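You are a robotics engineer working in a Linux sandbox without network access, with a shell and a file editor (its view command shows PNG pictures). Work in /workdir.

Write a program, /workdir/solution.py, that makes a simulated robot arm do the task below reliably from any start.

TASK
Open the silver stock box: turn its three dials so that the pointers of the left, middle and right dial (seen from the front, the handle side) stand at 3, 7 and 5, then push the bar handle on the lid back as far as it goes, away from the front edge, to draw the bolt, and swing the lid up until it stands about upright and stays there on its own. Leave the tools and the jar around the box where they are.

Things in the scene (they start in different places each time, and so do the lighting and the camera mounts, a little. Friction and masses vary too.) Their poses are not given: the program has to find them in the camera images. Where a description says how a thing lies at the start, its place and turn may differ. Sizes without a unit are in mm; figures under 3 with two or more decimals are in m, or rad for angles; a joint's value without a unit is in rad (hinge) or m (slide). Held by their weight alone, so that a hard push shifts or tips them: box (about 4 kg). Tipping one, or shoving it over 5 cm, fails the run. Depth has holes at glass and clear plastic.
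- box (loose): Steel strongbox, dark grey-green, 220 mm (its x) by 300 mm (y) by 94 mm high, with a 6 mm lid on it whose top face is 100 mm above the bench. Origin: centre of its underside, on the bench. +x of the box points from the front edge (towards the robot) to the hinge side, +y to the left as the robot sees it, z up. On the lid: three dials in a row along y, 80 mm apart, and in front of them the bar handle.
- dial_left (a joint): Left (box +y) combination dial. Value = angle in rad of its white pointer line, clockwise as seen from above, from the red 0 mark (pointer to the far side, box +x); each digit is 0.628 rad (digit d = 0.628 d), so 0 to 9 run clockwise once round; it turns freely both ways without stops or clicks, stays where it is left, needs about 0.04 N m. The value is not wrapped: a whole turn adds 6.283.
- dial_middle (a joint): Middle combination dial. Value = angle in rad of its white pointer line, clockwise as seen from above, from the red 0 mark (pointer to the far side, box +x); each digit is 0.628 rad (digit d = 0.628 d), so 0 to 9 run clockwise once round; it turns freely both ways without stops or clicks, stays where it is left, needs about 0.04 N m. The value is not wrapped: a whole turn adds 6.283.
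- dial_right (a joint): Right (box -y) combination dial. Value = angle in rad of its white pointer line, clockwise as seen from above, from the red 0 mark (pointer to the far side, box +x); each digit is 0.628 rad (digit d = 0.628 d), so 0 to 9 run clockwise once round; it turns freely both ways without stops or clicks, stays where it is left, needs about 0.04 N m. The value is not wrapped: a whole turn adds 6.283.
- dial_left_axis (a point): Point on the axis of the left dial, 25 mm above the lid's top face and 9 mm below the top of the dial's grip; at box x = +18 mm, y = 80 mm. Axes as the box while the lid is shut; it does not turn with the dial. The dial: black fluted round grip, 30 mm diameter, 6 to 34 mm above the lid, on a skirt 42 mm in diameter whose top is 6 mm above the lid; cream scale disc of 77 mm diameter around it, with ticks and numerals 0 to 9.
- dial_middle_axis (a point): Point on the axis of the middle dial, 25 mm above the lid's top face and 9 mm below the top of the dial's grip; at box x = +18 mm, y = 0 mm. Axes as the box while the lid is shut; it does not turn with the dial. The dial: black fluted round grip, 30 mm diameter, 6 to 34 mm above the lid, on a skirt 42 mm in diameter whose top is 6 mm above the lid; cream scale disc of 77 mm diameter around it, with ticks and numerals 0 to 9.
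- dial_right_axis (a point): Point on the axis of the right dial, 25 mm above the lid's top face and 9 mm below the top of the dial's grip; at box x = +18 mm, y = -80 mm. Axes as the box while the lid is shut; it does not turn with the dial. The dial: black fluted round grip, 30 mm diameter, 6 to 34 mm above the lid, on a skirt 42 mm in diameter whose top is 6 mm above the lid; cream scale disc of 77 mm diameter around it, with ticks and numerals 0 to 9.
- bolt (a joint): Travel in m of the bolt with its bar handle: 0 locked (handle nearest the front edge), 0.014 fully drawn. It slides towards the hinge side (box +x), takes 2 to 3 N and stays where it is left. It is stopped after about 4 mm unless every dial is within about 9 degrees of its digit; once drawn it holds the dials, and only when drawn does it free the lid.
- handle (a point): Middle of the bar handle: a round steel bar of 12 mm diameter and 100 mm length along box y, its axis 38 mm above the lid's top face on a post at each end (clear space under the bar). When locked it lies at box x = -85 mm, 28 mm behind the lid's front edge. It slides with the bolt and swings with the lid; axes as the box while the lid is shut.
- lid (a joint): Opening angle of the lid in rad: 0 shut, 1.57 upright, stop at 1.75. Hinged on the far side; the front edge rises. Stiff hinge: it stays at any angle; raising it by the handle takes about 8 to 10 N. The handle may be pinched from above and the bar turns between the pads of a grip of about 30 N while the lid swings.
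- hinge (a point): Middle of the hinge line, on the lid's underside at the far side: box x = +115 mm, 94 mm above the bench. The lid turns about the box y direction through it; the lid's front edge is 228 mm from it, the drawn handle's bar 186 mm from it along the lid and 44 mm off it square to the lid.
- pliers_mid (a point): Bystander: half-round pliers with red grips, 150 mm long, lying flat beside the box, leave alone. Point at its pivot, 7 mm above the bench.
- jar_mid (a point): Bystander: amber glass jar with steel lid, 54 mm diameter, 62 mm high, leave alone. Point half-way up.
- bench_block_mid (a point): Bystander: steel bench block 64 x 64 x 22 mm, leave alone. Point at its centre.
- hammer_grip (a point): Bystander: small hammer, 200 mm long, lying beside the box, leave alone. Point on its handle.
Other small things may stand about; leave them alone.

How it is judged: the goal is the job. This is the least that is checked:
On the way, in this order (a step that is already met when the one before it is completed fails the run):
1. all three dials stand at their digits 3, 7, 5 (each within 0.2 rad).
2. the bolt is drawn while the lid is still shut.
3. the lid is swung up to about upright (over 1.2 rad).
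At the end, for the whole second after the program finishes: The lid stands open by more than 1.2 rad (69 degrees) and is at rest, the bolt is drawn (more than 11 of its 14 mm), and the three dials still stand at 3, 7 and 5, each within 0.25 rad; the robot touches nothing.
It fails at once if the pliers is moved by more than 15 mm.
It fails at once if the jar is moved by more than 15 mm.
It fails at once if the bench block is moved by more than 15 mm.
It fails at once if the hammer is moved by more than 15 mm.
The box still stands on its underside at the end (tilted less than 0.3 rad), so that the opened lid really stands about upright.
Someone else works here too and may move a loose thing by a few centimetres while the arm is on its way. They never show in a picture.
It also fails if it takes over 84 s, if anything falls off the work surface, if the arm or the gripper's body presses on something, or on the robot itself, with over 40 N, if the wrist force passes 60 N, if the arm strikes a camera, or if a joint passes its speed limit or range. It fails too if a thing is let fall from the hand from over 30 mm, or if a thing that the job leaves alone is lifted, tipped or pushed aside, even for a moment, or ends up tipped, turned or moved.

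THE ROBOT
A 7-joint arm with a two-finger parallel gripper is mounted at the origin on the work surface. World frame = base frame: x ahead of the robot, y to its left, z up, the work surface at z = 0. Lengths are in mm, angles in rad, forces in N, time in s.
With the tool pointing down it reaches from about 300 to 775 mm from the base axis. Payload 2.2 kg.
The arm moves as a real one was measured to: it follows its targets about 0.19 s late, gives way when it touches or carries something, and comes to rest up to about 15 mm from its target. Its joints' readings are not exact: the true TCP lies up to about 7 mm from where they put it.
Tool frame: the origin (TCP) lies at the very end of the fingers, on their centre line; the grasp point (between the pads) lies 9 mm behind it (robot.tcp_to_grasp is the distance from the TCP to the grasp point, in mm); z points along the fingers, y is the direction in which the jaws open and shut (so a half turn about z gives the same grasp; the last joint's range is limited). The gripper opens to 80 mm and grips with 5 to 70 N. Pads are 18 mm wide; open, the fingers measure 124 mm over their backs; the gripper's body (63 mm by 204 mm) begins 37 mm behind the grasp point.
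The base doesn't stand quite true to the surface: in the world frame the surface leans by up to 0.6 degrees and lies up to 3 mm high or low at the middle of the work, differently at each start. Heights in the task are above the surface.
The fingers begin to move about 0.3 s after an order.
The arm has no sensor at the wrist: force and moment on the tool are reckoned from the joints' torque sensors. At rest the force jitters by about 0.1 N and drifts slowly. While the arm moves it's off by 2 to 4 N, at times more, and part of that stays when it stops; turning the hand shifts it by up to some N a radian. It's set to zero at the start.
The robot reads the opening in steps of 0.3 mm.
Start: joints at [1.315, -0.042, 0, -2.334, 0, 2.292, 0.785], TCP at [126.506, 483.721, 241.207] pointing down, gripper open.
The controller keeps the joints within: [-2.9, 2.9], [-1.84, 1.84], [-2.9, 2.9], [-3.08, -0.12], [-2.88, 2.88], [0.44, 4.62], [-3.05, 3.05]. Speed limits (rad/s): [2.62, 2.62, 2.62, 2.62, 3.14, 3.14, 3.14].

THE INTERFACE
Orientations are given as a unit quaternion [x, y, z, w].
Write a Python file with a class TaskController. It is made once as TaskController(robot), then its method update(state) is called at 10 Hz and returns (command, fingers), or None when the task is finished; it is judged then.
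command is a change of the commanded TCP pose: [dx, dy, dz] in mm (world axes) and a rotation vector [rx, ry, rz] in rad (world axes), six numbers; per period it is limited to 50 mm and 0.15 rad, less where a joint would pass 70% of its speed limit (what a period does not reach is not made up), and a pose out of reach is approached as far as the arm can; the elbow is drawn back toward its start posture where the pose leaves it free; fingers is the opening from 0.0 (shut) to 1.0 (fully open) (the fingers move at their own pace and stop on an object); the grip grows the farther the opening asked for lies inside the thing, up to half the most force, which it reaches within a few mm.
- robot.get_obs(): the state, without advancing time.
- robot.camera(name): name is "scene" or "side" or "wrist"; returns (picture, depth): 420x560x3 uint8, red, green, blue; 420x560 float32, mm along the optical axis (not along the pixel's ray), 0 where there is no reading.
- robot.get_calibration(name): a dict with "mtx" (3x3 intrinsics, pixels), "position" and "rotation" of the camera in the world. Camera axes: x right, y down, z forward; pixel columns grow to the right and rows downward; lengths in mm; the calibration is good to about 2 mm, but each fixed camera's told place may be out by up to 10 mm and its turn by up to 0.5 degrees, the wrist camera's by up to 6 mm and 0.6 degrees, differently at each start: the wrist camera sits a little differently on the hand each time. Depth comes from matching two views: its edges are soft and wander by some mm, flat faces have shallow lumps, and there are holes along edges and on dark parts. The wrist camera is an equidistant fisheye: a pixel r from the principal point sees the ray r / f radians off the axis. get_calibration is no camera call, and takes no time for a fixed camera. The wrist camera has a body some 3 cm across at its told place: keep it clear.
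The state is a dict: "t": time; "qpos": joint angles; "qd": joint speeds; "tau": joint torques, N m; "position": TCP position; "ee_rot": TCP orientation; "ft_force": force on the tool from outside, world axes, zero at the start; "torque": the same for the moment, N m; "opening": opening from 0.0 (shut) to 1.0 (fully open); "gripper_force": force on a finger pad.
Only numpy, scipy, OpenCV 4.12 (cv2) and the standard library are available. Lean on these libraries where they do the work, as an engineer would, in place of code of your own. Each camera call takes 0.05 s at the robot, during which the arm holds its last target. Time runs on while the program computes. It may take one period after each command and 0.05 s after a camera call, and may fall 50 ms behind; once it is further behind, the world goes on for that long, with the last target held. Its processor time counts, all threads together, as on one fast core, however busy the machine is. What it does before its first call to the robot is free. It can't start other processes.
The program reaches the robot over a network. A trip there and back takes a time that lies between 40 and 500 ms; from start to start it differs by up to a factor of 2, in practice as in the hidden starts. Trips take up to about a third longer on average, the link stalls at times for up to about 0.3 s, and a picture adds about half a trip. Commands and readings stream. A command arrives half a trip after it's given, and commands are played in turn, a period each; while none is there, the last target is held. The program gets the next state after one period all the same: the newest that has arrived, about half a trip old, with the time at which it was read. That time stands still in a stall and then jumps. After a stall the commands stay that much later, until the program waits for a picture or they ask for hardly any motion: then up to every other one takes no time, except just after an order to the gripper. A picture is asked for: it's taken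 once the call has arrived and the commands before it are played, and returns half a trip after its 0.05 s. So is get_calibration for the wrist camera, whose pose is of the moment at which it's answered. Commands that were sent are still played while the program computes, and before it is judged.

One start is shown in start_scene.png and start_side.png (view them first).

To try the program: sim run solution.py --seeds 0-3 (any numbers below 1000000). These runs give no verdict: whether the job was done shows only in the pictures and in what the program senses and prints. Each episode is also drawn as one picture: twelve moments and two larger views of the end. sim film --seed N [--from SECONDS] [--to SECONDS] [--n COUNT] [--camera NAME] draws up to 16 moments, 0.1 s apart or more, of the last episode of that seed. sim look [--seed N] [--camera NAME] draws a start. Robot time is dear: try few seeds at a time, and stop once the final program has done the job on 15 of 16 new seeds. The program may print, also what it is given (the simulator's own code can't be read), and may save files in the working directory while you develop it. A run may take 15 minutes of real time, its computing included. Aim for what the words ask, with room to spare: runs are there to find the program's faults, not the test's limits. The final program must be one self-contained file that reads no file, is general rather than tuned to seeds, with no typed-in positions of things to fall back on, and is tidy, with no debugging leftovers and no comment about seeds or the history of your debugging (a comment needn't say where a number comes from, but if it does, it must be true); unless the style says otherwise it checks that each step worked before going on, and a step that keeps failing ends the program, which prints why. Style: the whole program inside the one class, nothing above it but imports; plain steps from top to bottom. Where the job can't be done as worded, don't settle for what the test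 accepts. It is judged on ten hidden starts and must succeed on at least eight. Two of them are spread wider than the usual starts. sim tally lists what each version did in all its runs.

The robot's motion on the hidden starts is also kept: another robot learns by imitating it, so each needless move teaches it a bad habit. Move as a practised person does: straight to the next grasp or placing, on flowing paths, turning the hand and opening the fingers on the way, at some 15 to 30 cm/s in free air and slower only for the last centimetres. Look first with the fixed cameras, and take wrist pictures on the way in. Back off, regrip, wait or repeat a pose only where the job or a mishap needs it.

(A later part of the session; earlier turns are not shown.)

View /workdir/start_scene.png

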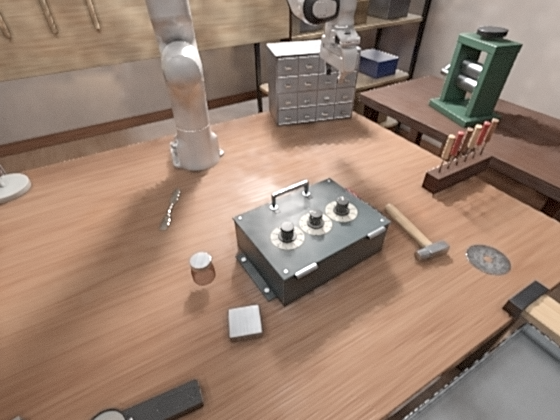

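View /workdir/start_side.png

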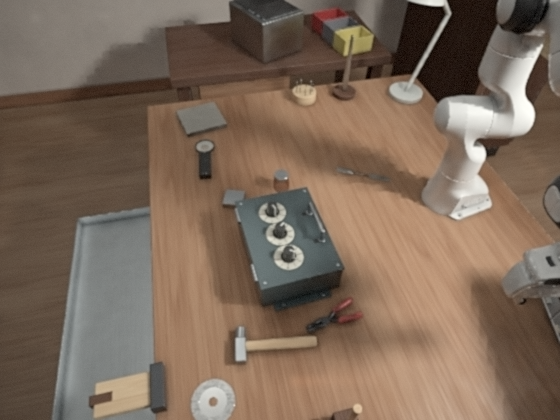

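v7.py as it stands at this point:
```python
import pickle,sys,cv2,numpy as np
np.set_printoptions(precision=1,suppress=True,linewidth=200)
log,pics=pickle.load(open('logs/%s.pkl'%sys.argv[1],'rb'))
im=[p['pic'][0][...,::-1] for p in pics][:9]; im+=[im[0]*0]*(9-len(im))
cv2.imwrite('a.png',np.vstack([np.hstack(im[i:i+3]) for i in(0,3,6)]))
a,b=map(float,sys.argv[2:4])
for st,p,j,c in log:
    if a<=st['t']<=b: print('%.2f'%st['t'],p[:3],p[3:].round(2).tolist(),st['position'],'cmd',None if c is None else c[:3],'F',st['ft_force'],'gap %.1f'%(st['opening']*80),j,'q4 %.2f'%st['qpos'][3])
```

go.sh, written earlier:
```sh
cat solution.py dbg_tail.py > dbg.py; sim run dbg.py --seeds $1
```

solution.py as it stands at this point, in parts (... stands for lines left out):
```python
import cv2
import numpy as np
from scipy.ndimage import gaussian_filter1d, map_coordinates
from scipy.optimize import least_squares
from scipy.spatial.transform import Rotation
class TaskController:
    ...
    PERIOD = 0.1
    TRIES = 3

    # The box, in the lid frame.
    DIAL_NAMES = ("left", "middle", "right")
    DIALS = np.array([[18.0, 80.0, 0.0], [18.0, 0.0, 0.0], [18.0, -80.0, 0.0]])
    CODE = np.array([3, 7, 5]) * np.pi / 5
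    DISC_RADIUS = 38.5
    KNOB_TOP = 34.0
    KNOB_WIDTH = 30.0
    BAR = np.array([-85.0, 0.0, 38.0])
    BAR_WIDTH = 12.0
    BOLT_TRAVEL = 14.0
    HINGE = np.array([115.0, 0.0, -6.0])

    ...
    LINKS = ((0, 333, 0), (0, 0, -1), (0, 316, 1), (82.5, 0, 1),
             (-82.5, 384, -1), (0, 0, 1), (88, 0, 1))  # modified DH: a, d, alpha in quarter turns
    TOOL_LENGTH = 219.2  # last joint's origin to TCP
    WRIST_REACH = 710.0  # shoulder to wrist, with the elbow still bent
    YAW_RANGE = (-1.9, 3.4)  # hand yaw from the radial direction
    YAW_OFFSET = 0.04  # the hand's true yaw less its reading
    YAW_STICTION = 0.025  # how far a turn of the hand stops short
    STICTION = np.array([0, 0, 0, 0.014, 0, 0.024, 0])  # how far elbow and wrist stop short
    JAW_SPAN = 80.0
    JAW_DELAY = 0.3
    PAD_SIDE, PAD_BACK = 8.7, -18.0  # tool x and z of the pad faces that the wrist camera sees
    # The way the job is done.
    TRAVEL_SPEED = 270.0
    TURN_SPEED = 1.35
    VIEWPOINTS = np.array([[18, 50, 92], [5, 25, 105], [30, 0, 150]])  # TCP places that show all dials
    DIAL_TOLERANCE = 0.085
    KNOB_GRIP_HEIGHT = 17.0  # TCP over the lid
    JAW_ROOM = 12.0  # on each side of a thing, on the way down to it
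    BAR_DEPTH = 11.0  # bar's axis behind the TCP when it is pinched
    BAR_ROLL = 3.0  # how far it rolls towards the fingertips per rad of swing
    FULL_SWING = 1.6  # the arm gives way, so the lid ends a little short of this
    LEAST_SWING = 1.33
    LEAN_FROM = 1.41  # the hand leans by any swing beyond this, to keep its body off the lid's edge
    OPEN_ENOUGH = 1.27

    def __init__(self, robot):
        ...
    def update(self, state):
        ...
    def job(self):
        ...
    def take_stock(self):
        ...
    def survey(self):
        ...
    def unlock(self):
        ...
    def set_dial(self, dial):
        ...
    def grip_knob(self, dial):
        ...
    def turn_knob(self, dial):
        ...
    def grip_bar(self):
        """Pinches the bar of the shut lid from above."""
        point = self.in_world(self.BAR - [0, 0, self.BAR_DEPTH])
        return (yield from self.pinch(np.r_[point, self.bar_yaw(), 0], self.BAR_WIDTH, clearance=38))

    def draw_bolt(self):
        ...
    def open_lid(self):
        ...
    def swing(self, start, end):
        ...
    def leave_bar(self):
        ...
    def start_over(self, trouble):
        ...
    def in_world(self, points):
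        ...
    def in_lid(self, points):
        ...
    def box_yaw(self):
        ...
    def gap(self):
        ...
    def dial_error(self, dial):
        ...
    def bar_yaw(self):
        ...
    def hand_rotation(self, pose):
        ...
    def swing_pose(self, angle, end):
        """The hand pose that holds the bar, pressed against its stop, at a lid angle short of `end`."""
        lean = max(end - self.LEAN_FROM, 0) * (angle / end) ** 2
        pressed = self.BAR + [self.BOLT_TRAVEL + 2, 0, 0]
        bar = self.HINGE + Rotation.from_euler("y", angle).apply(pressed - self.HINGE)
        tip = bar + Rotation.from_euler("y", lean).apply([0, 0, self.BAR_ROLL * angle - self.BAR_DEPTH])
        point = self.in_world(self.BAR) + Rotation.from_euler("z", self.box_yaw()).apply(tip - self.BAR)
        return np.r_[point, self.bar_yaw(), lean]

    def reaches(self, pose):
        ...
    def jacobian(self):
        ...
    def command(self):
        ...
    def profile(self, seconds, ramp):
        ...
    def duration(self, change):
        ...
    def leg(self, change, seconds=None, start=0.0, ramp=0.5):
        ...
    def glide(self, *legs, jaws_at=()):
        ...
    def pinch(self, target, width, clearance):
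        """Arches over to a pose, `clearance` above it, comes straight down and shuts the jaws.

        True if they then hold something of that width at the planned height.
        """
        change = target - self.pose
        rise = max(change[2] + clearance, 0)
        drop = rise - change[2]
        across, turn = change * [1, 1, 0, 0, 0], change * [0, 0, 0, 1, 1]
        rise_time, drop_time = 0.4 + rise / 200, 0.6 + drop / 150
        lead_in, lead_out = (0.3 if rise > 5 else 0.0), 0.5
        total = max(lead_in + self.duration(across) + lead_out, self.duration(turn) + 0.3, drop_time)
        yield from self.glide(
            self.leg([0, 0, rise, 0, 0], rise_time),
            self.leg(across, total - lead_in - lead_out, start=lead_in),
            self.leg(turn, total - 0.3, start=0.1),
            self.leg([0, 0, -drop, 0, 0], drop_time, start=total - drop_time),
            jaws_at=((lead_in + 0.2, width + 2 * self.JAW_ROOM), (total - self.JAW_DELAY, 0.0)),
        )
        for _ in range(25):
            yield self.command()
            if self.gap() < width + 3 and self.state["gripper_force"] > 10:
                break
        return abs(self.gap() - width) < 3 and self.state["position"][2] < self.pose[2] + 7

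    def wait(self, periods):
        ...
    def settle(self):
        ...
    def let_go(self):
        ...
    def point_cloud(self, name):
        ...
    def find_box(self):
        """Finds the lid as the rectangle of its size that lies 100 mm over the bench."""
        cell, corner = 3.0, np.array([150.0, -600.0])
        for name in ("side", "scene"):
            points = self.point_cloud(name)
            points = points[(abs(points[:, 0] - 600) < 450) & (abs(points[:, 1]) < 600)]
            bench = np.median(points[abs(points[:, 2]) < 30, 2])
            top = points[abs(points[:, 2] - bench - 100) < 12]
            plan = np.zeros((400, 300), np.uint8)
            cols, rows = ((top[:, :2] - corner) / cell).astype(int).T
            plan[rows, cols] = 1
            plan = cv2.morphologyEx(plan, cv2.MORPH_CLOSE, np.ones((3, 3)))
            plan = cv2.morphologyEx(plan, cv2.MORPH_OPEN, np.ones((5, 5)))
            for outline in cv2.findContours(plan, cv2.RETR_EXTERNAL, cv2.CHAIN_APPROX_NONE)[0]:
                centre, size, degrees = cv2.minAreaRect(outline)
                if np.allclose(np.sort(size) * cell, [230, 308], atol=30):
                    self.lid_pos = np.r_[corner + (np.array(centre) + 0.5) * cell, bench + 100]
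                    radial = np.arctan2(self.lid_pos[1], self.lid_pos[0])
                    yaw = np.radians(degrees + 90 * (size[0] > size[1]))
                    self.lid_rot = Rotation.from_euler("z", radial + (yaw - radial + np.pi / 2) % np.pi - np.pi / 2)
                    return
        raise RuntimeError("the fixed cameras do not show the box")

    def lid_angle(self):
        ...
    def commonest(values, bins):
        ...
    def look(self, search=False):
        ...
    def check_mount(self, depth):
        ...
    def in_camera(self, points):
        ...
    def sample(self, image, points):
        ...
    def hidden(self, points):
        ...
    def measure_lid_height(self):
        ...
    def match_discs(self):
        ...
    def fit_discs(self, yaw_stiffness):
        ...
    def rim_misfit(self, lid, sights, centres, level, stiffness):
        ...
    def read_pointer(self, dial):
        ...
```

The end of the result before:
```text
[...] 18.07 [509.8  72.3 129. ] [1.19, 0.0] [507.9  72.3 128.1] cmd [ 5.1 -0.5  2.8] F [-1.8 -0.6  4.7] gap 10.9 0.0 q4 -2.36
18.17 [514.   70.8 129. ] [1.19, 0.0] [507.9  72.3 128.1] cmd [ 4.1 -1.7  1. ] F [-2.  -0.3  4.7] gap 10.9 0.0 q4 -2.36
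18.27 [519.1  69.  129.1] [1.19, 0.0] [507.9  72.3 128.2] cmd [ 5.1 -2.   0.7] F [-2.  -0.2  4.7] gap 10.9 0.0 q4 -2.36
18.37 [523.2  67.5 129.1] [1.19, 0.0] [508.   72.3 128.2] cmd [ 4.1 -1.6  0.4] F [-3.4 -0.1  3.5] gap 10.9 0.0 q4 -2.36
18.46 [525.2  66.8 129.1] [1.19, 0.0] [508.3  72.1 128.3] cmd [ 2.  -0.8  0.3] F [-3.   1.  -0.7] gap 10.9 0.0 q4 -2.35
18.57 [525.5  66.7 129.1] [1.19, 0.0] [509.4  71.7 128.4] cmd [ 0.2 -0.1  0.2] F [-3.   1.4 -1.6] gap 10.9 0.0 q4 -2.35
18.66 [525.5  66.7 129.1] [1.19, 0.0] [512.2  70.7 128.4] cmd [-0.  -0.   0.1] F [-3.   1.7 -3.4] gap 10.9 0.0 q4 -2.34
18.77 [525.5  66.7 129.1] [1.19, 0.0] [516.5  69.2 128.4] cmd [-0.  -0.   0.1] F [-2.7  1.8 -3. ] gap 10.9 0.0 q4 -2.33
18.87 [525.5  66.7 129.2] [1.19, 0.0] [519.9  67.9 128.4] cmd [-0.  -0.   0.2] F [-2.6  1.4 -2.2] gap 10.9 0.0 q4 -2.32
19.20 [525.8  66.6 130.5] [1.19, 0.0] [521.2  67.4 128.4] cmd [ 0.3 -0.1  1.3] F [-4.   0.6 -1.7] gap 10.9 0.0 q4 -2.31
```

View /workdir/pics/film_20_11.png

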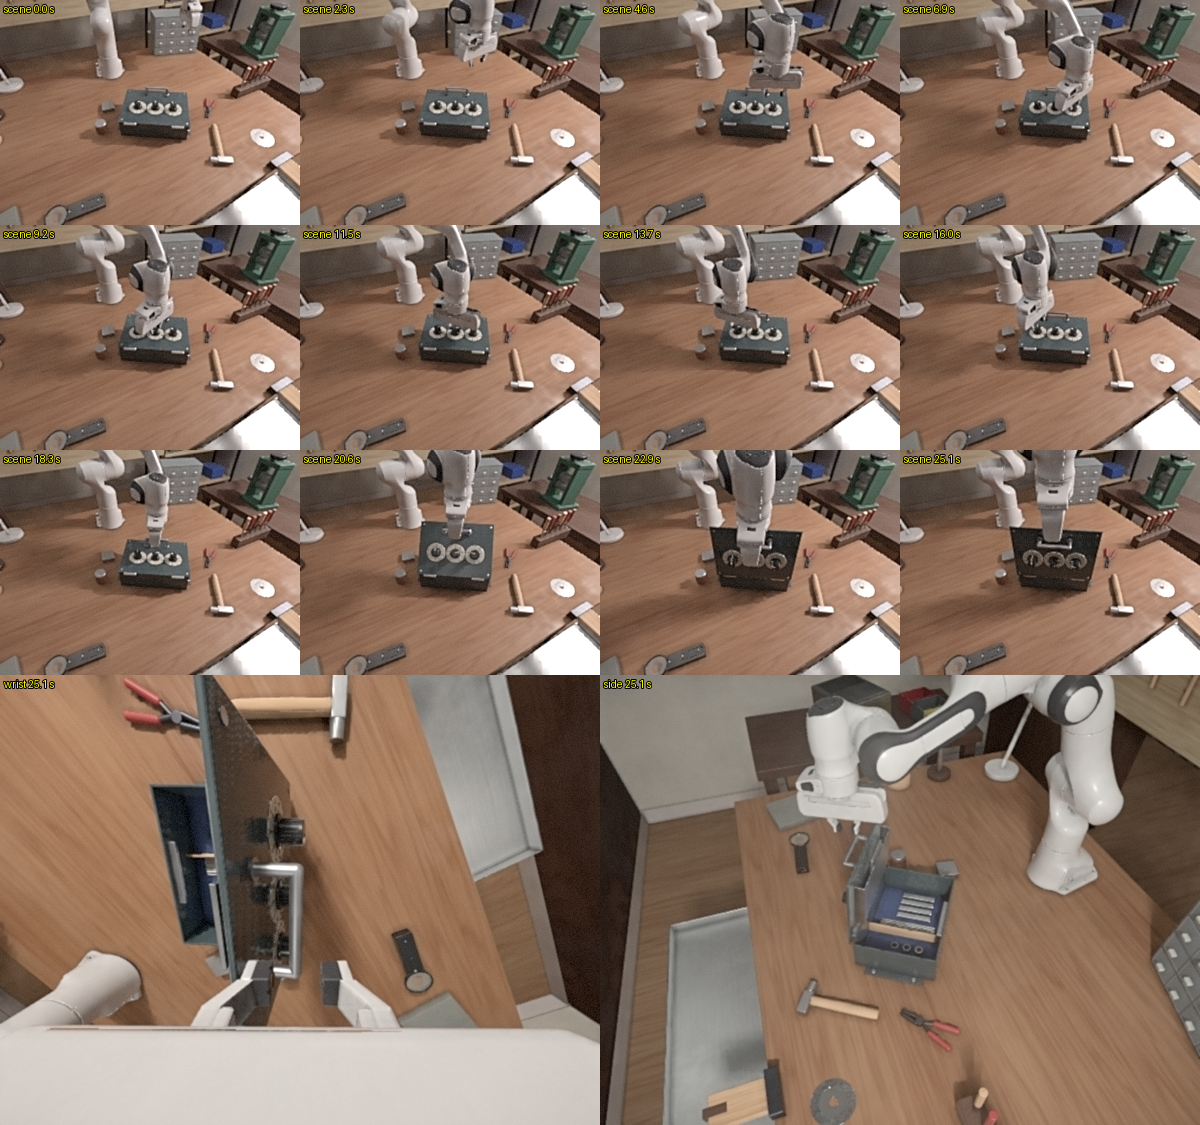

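```bash
cd /workdir; python3 - <<'E'
s=open('solution.py').read()
def rep(a,b):
    global s
    assert s.count(a)==1,a
    s=s.replace(a,b)
rep("BAR_DEPTH = 11.0","BAR_DEPTH = 13.5")
rep("BAR_ROLL = 3.0","BAR_ROLL = 4.5")
rep("self.BAR_WIDTH, clearance=38","self.BAR_WIDTH, clearance=40")
rep("* cell, bench + 100]","* cell, self.LID_HEIGHT]")
rep("- bench - 100)","- bench - self.LID_HEIGHT)")
rep("    DISC_RADIUS = 38.5\n","    LID_HEIGHT = 100.0  # over the bench\n    DISC_RADIUS = 38.5\n")
rep("that lies 100 mm over the bench","that lies at its height over the bench")
open('solution.py','w').write(s)
E
cat > fa.py <<'E'

B2=TaskController
class TaskController(B2):
    n=0;sw=0
    def find_box(s):
        B2.find_box(s); s.lid_pos=s.lid_pos+[35,50,0]; s.lid_rot=s.lid_rot*Rotation.from_euler('z',.15)
    def survey(s):
        yield from B2.survey(s); s.n+=1
        if s.n==1: s.lid_pos=s.lid_pos+[8,25,0]
    def swing(s,a,b):
        s.sw+=1
        if s.sw>1: yield from B2.swing(s,a,b); return
        g=B2.swing(s,a,b)
        for i in range(17): yield next(g)
        yield from s.settle()
E
cat > fb.py <<'E'

B2=TaskController
class TaskController(B2):
    n=0;m=0
    def survey(s):
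        s.n+=1
        s.CODE=Base.CODE+(np.array([-2.0,2.0,0.25]) if s.n==1 else 0)
        yield from B2.survey(s)
        if s.n==1: s.CODE=np.r_[s.pointers[0]+3.05,s.pointers[1]+3.05,s.CODE[2]]
    def grip_bar(s):
        s.m+=1
        if s.m==2: s.lid_pos=s.lid_pos+[22,5,0]
        return (yield from B2.grip_bar(s))
E
cat solution.py dbg_tail.py fa.py > ta.py; cat solution.py dbg_tail.py fb.py > tb.py; sim run ta.py --seeds 13; sim run tb.py --seeds 14
```

```text
seed 13: ran (35.69 s, 0.12 s of it while the program computed)
  peaks (forces smoothed over 0.04 s; joint_speed as a share of its limit): {'wrist_N': 17.96, 'joint_speed': 0.38}
  printed:
    box [561.  146.1 100. ] -3.8
    3.6 look True shift [-27.8 -54.5   6.5] rot [-0.3  0.2 -4.5] tcp [ 33.2 107.2  90.5] err [ 0.2 -1.   4.3] F [4.  1.7 1.2] yawerr 0.8 ptr [ 97.4 -35.3  79.2]
    7.2 close False gap 0.6 gf 6 err [  6.4 -14.1  14. ] F [ 1.2 -3.7 12.3] yawerr 0.3
    Looking again: the left dial cannot be gripped.
    9.6 look True shift [ -8.4 -27.2  -0.7] rot [-0.7  0.3 -4.5] tcp [23.5 77.1 82.3] err [ -0.7  -0.2 -11.1] F [ 3.3  1.7 -0.8] yawerr 0.6 ptr [ 56.6 -35.7  78.8]
    11.1 close True gap 29.3 gf 35 err [-1.   1.5 -2.2] F [4.5 2.  0.7] yawerr 0.5
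    12.8 look True shift [ 0.2  1.6 -1.2] rot [ 0.2  0.  -4.4] tcp [17.2 79.6 14.5] err [-0.7  1.  -2.4] F [ 1.2  1.7 -0.9] yawerr -1.3 ptr [0.6 nan nan]
    15.1 close True gap 29.0 gf 35 err [-0.8 -1.  -1.3] F [-1.5  4.4  3. ] yawerr -0.3
    16.6 look True shift [-0.1 -0.3 -0. ] rot [-0.5 -0.  -4.5] tcp [17.1 -0.4 15.9] err [-1.  -0.5 -1.1] F [1.3 3.1 1.7] yawerr 1.5 ptr [0.  0.1 nan]
    18.9 close True gap 29.0 gf 35 err [-0.4 -0.4 -1. ] F [1.4 0.5 3.6] yawerr -0.4
    20.9 look True shift [-0.6 -0.3 -0.5] rot [ 0.1  0.3 -4.4] tcp [ 18.2 -80.3  17.2] err [-0.2 -0.8 -1.2] F [ 1.7 -1.9 -0.8] yawerr -1.4 ptr [ nan  0.4 -0.7]
    23.4 close True gap 11.5 gf 17 err [ 0.2 -2.8 -1.3] F [-0.1 -0.   0. ] yawerr 0.9
    24.7 look True shift [0.6 1.1 0.6] rot [ 0.1 -0.7 -4.4] tcp [-70.7  -4.1  24.1] err [-4.8 -2.6 -1. ] F [-1.9 -0.3 -1.6] yawerr 0.2 ptr [nan 1.1 nan]
    The lid stands at 39 degrees.
    30.1 close True gap 10.3 gf 35 err [ 3.5 -2.7 -2.1] F [ 3.4 -0.1 -0.1] yawerr 0.0
    The lid stands at 87 degrees.
    log 561_146
seed 13 drawn, picture: /workdir/pics/film_21_13.png
1 run
seed 14: ran (55.46 s, 0.3 s of it while the program computed)
  peaks (forces smoothed over 0.04 s; joint_speed as a share of its limit): {'wrist_N': 23.77, 'joint_speed': 0.45}
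  printed:
    box [536.6  16.1 100. ] 4.5
    3.7 look True shift [-5.7  1.2  4.5] rot [-0.4  0.3  3.6] tcp [24.4 46.5 92. ] err [ 2.1 -1.4  4.1] F [-0.7  0.6 -1.1] yawerr 0.6 ptr [-138.4  175.3   54. ]
    6.0 close True gap 29.0 gf 35 err [-0.4  0.7 -1.7] F [ 0.8 -1.9 -0.8] yawerr -1.1
    9.2 look True shift [-0.3 -0.   0.2] rot [-0.6 -0.2  3.6] tcp [18.1 79.2 15.5] err [-0.3 -0.8 -1.5] F [-3.   1.5  3.7] yawerr 1.2 ptr [  -1.8 -174.7    nan]
    12.7 close True gap 29.0 gf 35 err [ 0.2  0.9 -1.2] F [-0.9 -0.1  0.2] yawerr -1.0
    15.9 look True shift [-0.1 -0.4 -0.8] rot [-0.8 -0.3  3.6] tcp [17.7 -1.7 16.9] err [-0.3 -2.1 -0.8] F [-5.2  0.6  4.4] yawerr 1.2 ptr [ nan -1.7 53.6]
    18.0 close True gap 29.0 gf 35 err [ 0.1  0.8 -1.8] F [-2.2  0.4 -0.5] yawerr -0.7
    19.6 look True shift [-0.3 -0.7 -0.3] rot [-0.1 -0.2  3.6] tcp [ 17.1 -79.   16.3] err [-1.2  0.1 -2. ] F [-3.9  2.1  4.5] yawerr -1.3 ptr [ nan  nan -1.9]
    21.9 close True gap 10.9 gf 35 err [-0.2 -1.5 -1.3] F [0.1 2.  1.7] yawerr 0.9
    23.0 look True shift [3.2 0.9 0.3] rot [-0.8 -0.8  3.7] tcp [-81.1  -2.8  24. ] err [-11.9  -2.7  -1.1] F [-6.3  1.7  0.4] yawerr 0.7 ptr [ nan -0.5  nan]
    Looking again: the bolt does not go back.
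    26.3 look True shift [ 0.2 -0.3  0.6] rot [-0.5  0.2  3.9] tcp [17.6 50.5 95.4] err [ 1.1 -0.3  4.1] F [ 0.5  0.7 -0.4] yawerr -1.1 ptr [-78.5 104.   13.5]
    27.9 close True gap 29.0 gf 35 err [-0.5  0.1 -1.9] F [-1.6  1.6  1.6] yawerr 0.3
    29.9 look True shift [-0.3  0.1  0. ] rot [-0.3  0.1  3.8] tcp [18.2 80.2 15. ] err [-0.2  0.3 -1.6] F [-1.   2.1 -1.1] yawerr 1.3 ptr [ -0.  104.5   nan]
    32.0 close True gap 29.0 gf 35 err [-0.8  0.5 -1.9] F [-0.5  2.8  1.1] yawerr -0.7
    34.2 look True shift [-0.3 -0.6 -0.8] rot [-0.4  0.2  4. ] tcp [17.1 -0.7 15.7] err [-1.2 -1.2 -2.1] F [-0.7 -0.5 -1.7] yawerr -1.2 ptr [ 0.1 -0.8  nan]
    36.4 close True gap 29.0 gf 35 err [ 0.5 -0.2 -1. ] F [-1.   1.5  0. ] yawerr -0.3
    37.6 look True shift [-0.4 -0.7 -0.4] rot [-0.4  0.1  4. ] tcp [ 18.8 -79.4  16.3] err [ 0.5 -0.  -1.1] F [-3.8  0.4  4.3] yawerr -0.9 ptr [ nan -1.2 -0.9]
    42.0 close False gap 0.6 gf 8 err [-1.   0.4 16.7] F [-4.5  1.5 15. ] yawerr -0.3
    Looking again: the handle cannot be gripped.
    45.4 look True shift [-18.3  -4.6   1.3] rot [-0.5  0.2  3.8] tcp [37.1 49.8 95.1] err [ 1.3 -3.4  4.2] F [-0.6  3.2  0.1] yawerr 1.1 ptr [ 0.6 -1.  -1. ]
    47.8 close True gap 10.9 gf 35 err [0.6 0.9 0.2] F [ 2.5 -0.3 -0.2] yawerr -0.4
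    48.9 look True shift [-0.3  0.6 -1.4] rot [-0.4 -0.6  3.9] tcp [-70.7   0.1  27.4] err [-5.4  0.3  0.5] F [-2.5  1.1 -0.5] yawerr -0.3 ptr [ 0.1 -1.2  nan]
    The lid stands at 85 degrees.
    log 536_16
seed 14 drawn, picture: /workdir/pics/film_22_14.png
1 run
```

```bash
cd /workdir; python3 - <<'E'
s=open('solution.py').read()
def rep(a,b):
    global s
    assert s.count(a)==1,a
    s=s.replace(a,b)
rep('''            if self.gap() < width + 3 and self.state["gripper_force"] > 10:
''','''            if self.gap() < width - 3 or (self.gap() < width + 3 and self.state["gripper_force"] > 10):
''')
open('solution.py','w').write(s)
E
cat >> dbg_tail.py <<'E'
    def lid_angle(s):
        a=Base.lid_angle(s)
        pic,depth=s.real.camera('wrist');st=s.real.get_obs()
        hand=Rotation.from_quat(st['ee_rot'])*Rotation.from_euler('z',-s.YAW_OFFSET)
        rows,cols=np.nonzero(depth>0);o=(np.column_stack([cols,rows])-s.mtx[:2,2])/s.mtx[0,0];r=np.linalg.norm(o,axis=1,keepdims=True)
        P=hand.apply(s.mount_rot.apply(np.hstack([o*np.tan(r)/r,np.ones_like(r)])*depth[rows,cols,None])+s.mount_pos)+st['position']
        P=Rotation.from_euler('z',-s.box_yaw()).apply(P-s.in_world(s.BAR))+s.BAR-s.HINGE
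        Q=Rotation.from_euler('y',-a).apply(P)
        bar=Q[(Q[:,1]>0)&(Q[:,1]<40)&(abs(Q[:,2]-44)<10)&(abs(Q[:,0]+190)<22)]
        edge=Q[(Q[:,1]>0)&(Q[:,1]<60)&(abs(Q[:,2]-3)<9)&(abs(Q[:,0]+228)<12)]
        b,e=np.percentile(-bar[:,0],85)-6,np.percentile(-edge[:,0],85)
        print('bar radius %.1f edge %.1f -> bolt %.1f'%(b,e,e-b-28))
        return a
E
sh go.sh 15-18 | grep -v -E 'close True|drawn'
```

```text
seed 15: ran (26.38 s, 0.06 s of it while the program computed)
  peaks (forces smoothed over 0.04 s; joint_speed as a share of its limit): {'wrist_N': 11.95, 'joint_speed': 0.48}
  printed:
    box [526.  116.9 100. ] -24.9
    3.5 look True shift [ 4.  -8.6  3.3] rot [  0.6   0.6 -25.1] tcp [11.1 56.  92.4] err [ 1.2 -1.6  3.9] F [-0.4 -1.7  0.5] yawerr 1.0 ptr [108.3 -76.6 115.3]
    7.6 look True shift [ 0.3 -1.3 -0.5] rot [  0.1   0.  -25.1] tcp [18.3 79.4 15.1] err [ 0.2 -1.8 -2.7] F [-0.8 -0.1 -0.5] yawerr -1.2 ptr [-0.6  nan  nan]
    11.8 look True shift [ 0.2  0.1 -0.3] rot [  0.2   0.5 -25.2] tcp [16.7 -0.9 16.7] err [-1.3 -0.2 -0.7] F [-0.8 -0.6  1.4] yawerr 1.3 ptr [-0.5 -1.4  nan]
    16.3 look True shift [-0.4 -0.6 -2.1] rot [ -0.7  -0.7 -25. ] tcp [ 19.3 -80.6  16.7] err [ 0.4 -1.4 -1.2] F [-0.1 -0.2 -0.3] yawerr -1.5 ptr [ nan -0.6  0.6]
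    19.7 look True shift [0.5 0.9 1.5] rot [ -0.2  -0.4 -25. ] tcp [-70.8  -3.6  21.3] err [-5.3 -0.6 -1.3] F [-4.8  1.4 -0.3] yawerr -0.2 ptr [-0.8 -0.1  nan]
    bar radius 184.7 edge 227.0 -> bolt 14.3
    The lid stands at 86 degrees.
    log 525_116
seed 16: ran (25.87 s, 0.11 s of it while the program computed)
  peaks (forces smoothed over 0.04 s; joint_speed as a share of its limit): {'wrist_N': 11.3, 'joint_speed': 0.39}
  printed:
    box [ 585.4 -127.5  100. ] -3.4
    4.4 look True shift [-10.8   3.4   9. ] rot [-0.7  0.8 -4.7] tcp [28.  46.5 87.7] err [ 1.2 -0.3  3.7] F [-3.2  1.1 -0.6] yawerr 0.9 ptr [ 59.  -69.2  66.8]
    7.6 look True shift [ 0.1 -0.1 -1.2] rot [-0.2  0.  -4.7] tcp [17.6 80.1 14.5] err [-0.5 -0.  -2.7] F [-2.5 -1.3 -1.4] yawerr -1.4 ptr [0.6 nan nan]
    11.7 look True shift [-0.4 -0.5  0.3] rot [-0.9  0.5 -4.8] tcp [14.9  0.2 15.2] err [-3.3  0.2 -1.7] F [-6.6  4.   0.4] yawerr 1.3 ptr [ 0.8 -1.5 67.3]
    15.7 look True shift [-1.1 -0.8 -1.6] rot [-0.3  0.5 -4.7] tcp [ 18.2 -79.5  17.7] err [-0.7 -0.5 -1.8] F [-2.7 -1.3 -0.3] yawerr -1.3 ptr [ nan -0.2 -0.5]
    19.2 look True shift [0.8 0.8 1. ] rot [-0.8 -0.6 -4.6] tcp [-70.8  -1.3  24.4] err [-4.5  0.1 -0.4] F [-4.4  1.2 -1.2] yawerr -0.1 ptr [-0.2 -0.   nan]
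    bar radius 186.3 edge 226.2 -> bolt 12.0
    The lid stands at 87 degrees.
    log 585_-127
seed 17: ran (25.63 s, 0.05 s of it while the program computed)
  peaks (forces smoothed over 0.04 s; joint_speed as a share of its limit): {'wrist_N': 11.98, 'joint_speed': 0.38}
  printed:
    box [ 546.9 -156.3  100. ] -18.4
    4.2 look True shift [ 1.  -0.8  5.3] rot [ -0.1   0.3 -18.7] tcp [17.5 50.2 90.6] err [ 1.3 -0.5  3.6] F [ 3.2 -1.6  0.5] yawerr 1.0 ptr [ 72.3 -68.7  70.8]
    7.7 look True shift [-0.2  0.3 -0.2] rot [ -0.3  -0.1 -18.7] tcp [18.4 80.8 14.4] err [ 0.3  1.  -2.7] F [-0.5 -0.   1.5] yawerr -1.4 ptr [0.1 nan nan]
    11.6 look True shift [ 0.2 -0.6 -1. ] rot [ -0.3   0.1 -18.8] tcp [16.7 -0.2 17. ] err [-1.  -0.3 -1.1] F [ 1.6 -0.4  0. ] yawerr 1.3 ptr [-0.1 -1.2 71.2]
    15.6 look True shift [-0.3 -0.5 -1. ] rot [ -0.1   0.2 -18.7] tcp [ 17.4 -82.3  16. ] err [-1.5 -2.5 -2.3] F [ 2.2 -3.  -1.9] yawerr -1.4 ptr [ nan -0.6 -0.6]
    19.0 look True shift [0.2 0.5 0.8] rot [ -0.1  -1.  -18.7] tcp [-70.4  -0.7  24.6] err [-4.7  1.3 -0.5] F [-3.9  3.1  0.8] yawerr -0.3 ptr [-0.7  0.2  nan]
    bar radius 187.9 edge 227.4 -> bolt 11.5
    The lid stands at 90 degrees.
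    log 546_-156
seed 18: ran (24.97 s)
  peaks (forces smoothed over 0.04 s; joint_speed as a share of its limit): {'wrist_N': 10.92, 'joint_speed': 0.51}
  printed:
    box [597.3 -13.3 100. ] -9.5
    4.2 look True shift [  1.5 -15.3   8. ] rot [-0.2  0.  -9.9] tcp [14.3 64.3 88. ] err [ 0.8 -0.5  3.8] F [ 1.7 -0.   0.1] yawerr 0.9 ptr [ 52.3 -96.4  37.1]
    7.1 look True shift [ 0.1 -0.7 -0.1] rot [-0.3 -0.1 -9.8] tcp [18.1 80.6 14.7] err [ 0.2 -0.  -2.6] F [-0.7  0.4  0.4] yawerr -1.4 ptr [0.2 nan nan]
    11.4 look True shift [ 0.3 -0.2 -0.7] rot [ -0.3  -0.2 -10. ] tcp [17.   0.9 16.7] err [-0.7  0.8 -1. ] F [ 4.4 -0.5 -1.1] yawerr 1.2 ptr [ nan  1.6 36.8]
    14.9 look True shift [-0.2 -0.7 -1.3] rot [-0.2 -0.1 -9.9] tcp [ 16.5 -79.9  16. ] err [-1.5 -0.4 -2.5] F [-2.8  0.3  2.6] yawerr -1.4 ptr [ nan  2.7 -2.4]
    18.3 look True shift [0.3 0.6 0.5] rot [-0.5 -0.8 -9.9] tcp [-71.1  -3.2  23.7] err [-5.5 -1.6 -1.2] F [ 0.1 -2.9 -1.7] yawerr 0.7 ptr [ nan  1.2 -2.7]
    bar radius 184.0 edge 237.3 -> bolt 25.3
    The lid stands at 83 degrees.
    log 597_-13
4 run
```

```bash
cd /workdir; python3 - <<'E'
s=open('solution.py').read()
a="[self.BOLT_TRAVEL + 2, 0, 0]"
assert s.count(a)==1
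open('solution.py','w').write(s.replace(a,"[self.BOLT_TRAVEL + 3 + angle, 0, 0]"))
s=open('dbg_tail.py').read()
open('dbg_tail.py','w').write(s[:s.index("    def lid_angle(s):")])
E
cat > fc.py <<'E'

B2=TaskController
class TaskController(B2):
    def flat(s):
        x,y=np.mgrid[-50:-112:-.125,75:25:-.125]
        im=np.nan_to_num(s.sample(s.red,np.dstack([x,y,0*x+1.0]))).astype('u1')
        for v in(-85,-71): cv2.line(im,(0,int((-50-v)*8)),(80,int((-50-v)*8)),255);cv2.line(im,(320,int((-50-v)*8)),(400,int((-50-v)*8)),255)
        return im
    def draw_bolt(s):
        ok=yield from B2.draw_bolt(s); s.im0=s.flat(); return ok
    def job(s):
        yield from B2.job(s)
        a=s.lid_angle()
        yield from s.glide(s.leg([0,0,0,s.box_yaw()-s.pose[3],0])); yield from s.wait(8)
        pic,depth=s.real.camera('wrist');st=s.real.get_obs()
        s.red=pic[...,0].astype('f4');s.depth=np.where(depth>0,depth,np.nan)
        hand=Rotation.from_quat(st['ee_rot'])*Rotation.from_euler('z',-s.YAW_OFFSET)
        H=s.in_world(s.HINGE);back=Rotation.from_rotvec(-a*s.lid_rot.apply([0,1,0]))
        s.cam_pos=H+back.apply(st['position']+hand.apply(s.mount_pos)-H);s.cam_rot=back*hand*s.mount_rot
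        s.red*=200/np.percentile(s.sample(s.red,s.DIALS[1]+np.array([[-30,k,0] for k in range(-15,16)])),80)
        print(s.fit_discs(5),s.fit_discs(5),np.degrees(s.lid_rot.as_rotvec()),np.degrees((np.array([s.read_pointer(i) for i in range(3)])-s.CODE+np.pi)%(2*np.pi)-np.pi))
        s.red=np.clip(s.red*1.5,0,255)
        cv2.imwrite('bolt_%s.png'%s.tag,np.hstack([cv2.cvtColor(np.hstack([s.im0,s.flat()]),cv2.COLOR_GRAY2BGR),cv2.resize(pic[...,::-1],(661,496))]))
E
cat solution.py dbg_tail.py fc.py > tc.py; sim run tc.py --seeds 16-18 | grep -v -E 'close True|drawn|look'; python3 -c "
import cv2,glob,numpy as np
cv2.imwrite('a.png',np.vstack([cv2.imread(f) for f in sorted(glob.glob('bolt_*'))]))"; python3 v7.py 546_-156 21.8 24
```

View /workdir/a.png

```text
seed 16: ran (28.59 s, 0.16 s of it while the program computed)
  peaks (forces smoothed over 0.04 s; joint_speed as a share of its limit): {'wrist_N': 11.3, 'joint_speed': 0.39}
  printed:
    box [ 585.4 -127.5  100. ] -3.4
    The lid stands at 87 degrees.
    True True [-0.5 -3.2 -4.9] [ 4.6  0.  -0.9]
    log 585_-127
seed 17: ran (28.32 s, 0.12 s of it while the program computed)
  peaks (forces smoothed over 0.04 s; joint_speed as a share of its limit): {'wrist_N': 12.06, 'joint_speed': 0.39}
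  printed:
    box [ 546.9 -156.3  100. ] -18.4
    The lid stands at 90 degrees.
    True True [ -0.1  -3.6 -19.2] [-4.9  0.7  0.6]
    log 546_-156
seed 18: ran (27.7 s, 0.12 s of it while the program computed)
  peaks (forces smoothed over 0.04 s; joint_speed as a share of its limit): {'wrist_N': 10.91, 'joint_speed': 0.51}
  printed:
    box [597.3 -13.3 100. ] -9.5
    The lid stands at 82 degrees.
    False False [-0.5 -0.8 -9.9] [   nan    nan -169.5]
    log 597_-13
3 run
21.87 [ 697.4 -208.   271.4] [1.2, 0.18] [ 647.8 -194.1  281.5] cmd [ 5.  -1.7 -1.1] F [-8.   2.7  2.1] gap 10.9 0.0 q4 -1.31
21.96 [ 700.4 -209.   270.6] [1.2, 0.19] [ 657.2 -197.2  282. ] cmd [ 2.8 -0.9 -0.7] F [-6.2  2.6  1.1] gap 10.9 0.0 q4 -1.22
22.07 [ 701.5 -209.4  270.3] [1.2, 0.19] [ 667.1 -200.4  282. ] cmd [ 0.9 -0.3 -0.3] F [-6.1  3.5  1.3] gap 10.9 0.0 q4 -1.12
22.16 [ 701.6 -209.4  270.3] [1.2, 0.19] [ 674.3 -202.7  281.6] cmd [-0.  0. -0.] F [-6.2  3.2  1.5] gap 10.9 0.0 q4 -1.04
22.26 [ 701.6 -209.4  270.3] [1.2, 0.19] [ 680.3 -204.6  281.1] cmd [-0.1  0.   0. ] F [-5.5  4.3  5.5] gap 10.9 0.0 q4 -0.97
22.36 [ 701.6 -209.4  270.3] [1.2, 0.19] [ 684.7 -206.   280.6] cmd [-0.1  0.  -0. ] F [-6.2  2.4  3.6] gap 10.9 0.0 q4 -0.92
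22.47 [ 701.6 -209.4  270.3] [1.2, 0.19] [ 687.7 -206.9  280.2] cmd [-0.1  0.  -0. ] F [-5.7  2.   4.9] gap 10.9 0.0 q4 -0.89
22.56 [ 701.  -209.3  270.8] [1.2, 0.19] [ 689.  -207.3  280. ] cmd [-1.2  0.4 -3.5] F [-5.6  2.6  5.1] gap 10.9 28.0 q4 -0.88
22.67 [ 697.2 -208.7  273.7] [1.2, 0.19] [ 689.4 -207.5  279.9] cmd [-1.7  0.1  0.7] F [-5.9  2.6  4.8] gap 10.9 28.0 q4 -0.87
22.76 [ 693.4 -208.1  276.6] [1.2, 0.19] [ 689.5 -207.5  279.8] cmd [-2.4  0.3  1.5] F [-5.6  2.6  5.6] gap 10.9 28.0 q4 -0.87
22.87 [ 692.8 -208.   277. ] [1.2, 0.19] [ 689.5 -207.5  279.8] cmd [ 0.2 -0.1 -0.4] F [-5.7  2.6  6.1] gap 10.9 28.0 q4 -0.87
22.96 [ 692.8 -208.   277.5] [1.2, 0.19] [ 690.  -207.6  279.9] cmd [ 0.3 -0.1  0.7] F [-2.7  1.1  2. ] gap 12.6 28.0 q4 -0.87
23.06 [ 692.8 -208.   280.8] [1.2, 0.19] [ 693.6 -208.8  278.2] cmd [-1.4  0.3  6.2] F [0.6 0.6 2.3] gap 21.0 28.0 q4 -0.87
23.10 [ 692.8 -208.   288.6] [1.2, 0.19] [ 694.7 -209.1  276.9] cmd [-0.9  0.2  9.7] F [0.3 0.6 2.3] gap 24.7 28.0 q4 -0.88
23.27 [ 692.8 -208.   300.4] [1.2, 0.17] [ 695.7 -209.5  273.9] cmd [-0.6  0.1 13. ] F [ 1.  -0.2  1.7] gap 27.9 28.0 q4 -0.89
23.36 [ 692.8 -208.   313.7] [1.2, 0.12] [ 695.8 -209.7  275.5] cmd [-0.4  0.1 14.1] F [ 0.6 -0.1  1. ] gap 27.9 28.0 q4 -0.89
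23.46 [ 692.8 -208.   325.5] [1.2, 0.07] [ 696.2 -210.1  280.9] cmd [-0.3  0.1 12.3] F [1.1 0.6 0.8] gap 27.9 28.0 q4 -0.89
23.56 [ 692.8 -208.   333.3] [1.2, 0.02] [ 696.8 -210.4  291.4] cmd [-0.2  0.1  8.1] F [1.6 0.5 0.4] gap 27.9 28.0 q4 -0.89
23.67 [ 692.8 -208.   336.6] [1.2, 0.0] [ 699.7 -210.9  307.8] cmd [-0.2  0.   3.5] F [ 1.6 -0.6  0.9] gap 27.9 28.0 q4 -0.90
23.77 [ 692.8 -208.   337. ] [1.2, 0.0] [ 703.5 -211.4  323. ] cmd [-0.   0.   0.4] F [ 1.5 -0.9  0. ] gap 27.9 28.0 q4 -0.95
23.86 [ 692.8 -208.   337. ] [1.2, 0.0] [ 704.6 -211.1  334.5] cmd [ 0. -0.  0.] F [-0.4 -0.5  2. ] gap 27.9 28.0 q4 -1.00
23.96 [ 692.8 -208.   337. ] [1.2, 0.0] [ 702.3 -210.1  342.4] cmd [ 0.1 -0.   0. ] F [-0.1  0.3  3. ] gap 27.9 28.0 q4 -1.06
```

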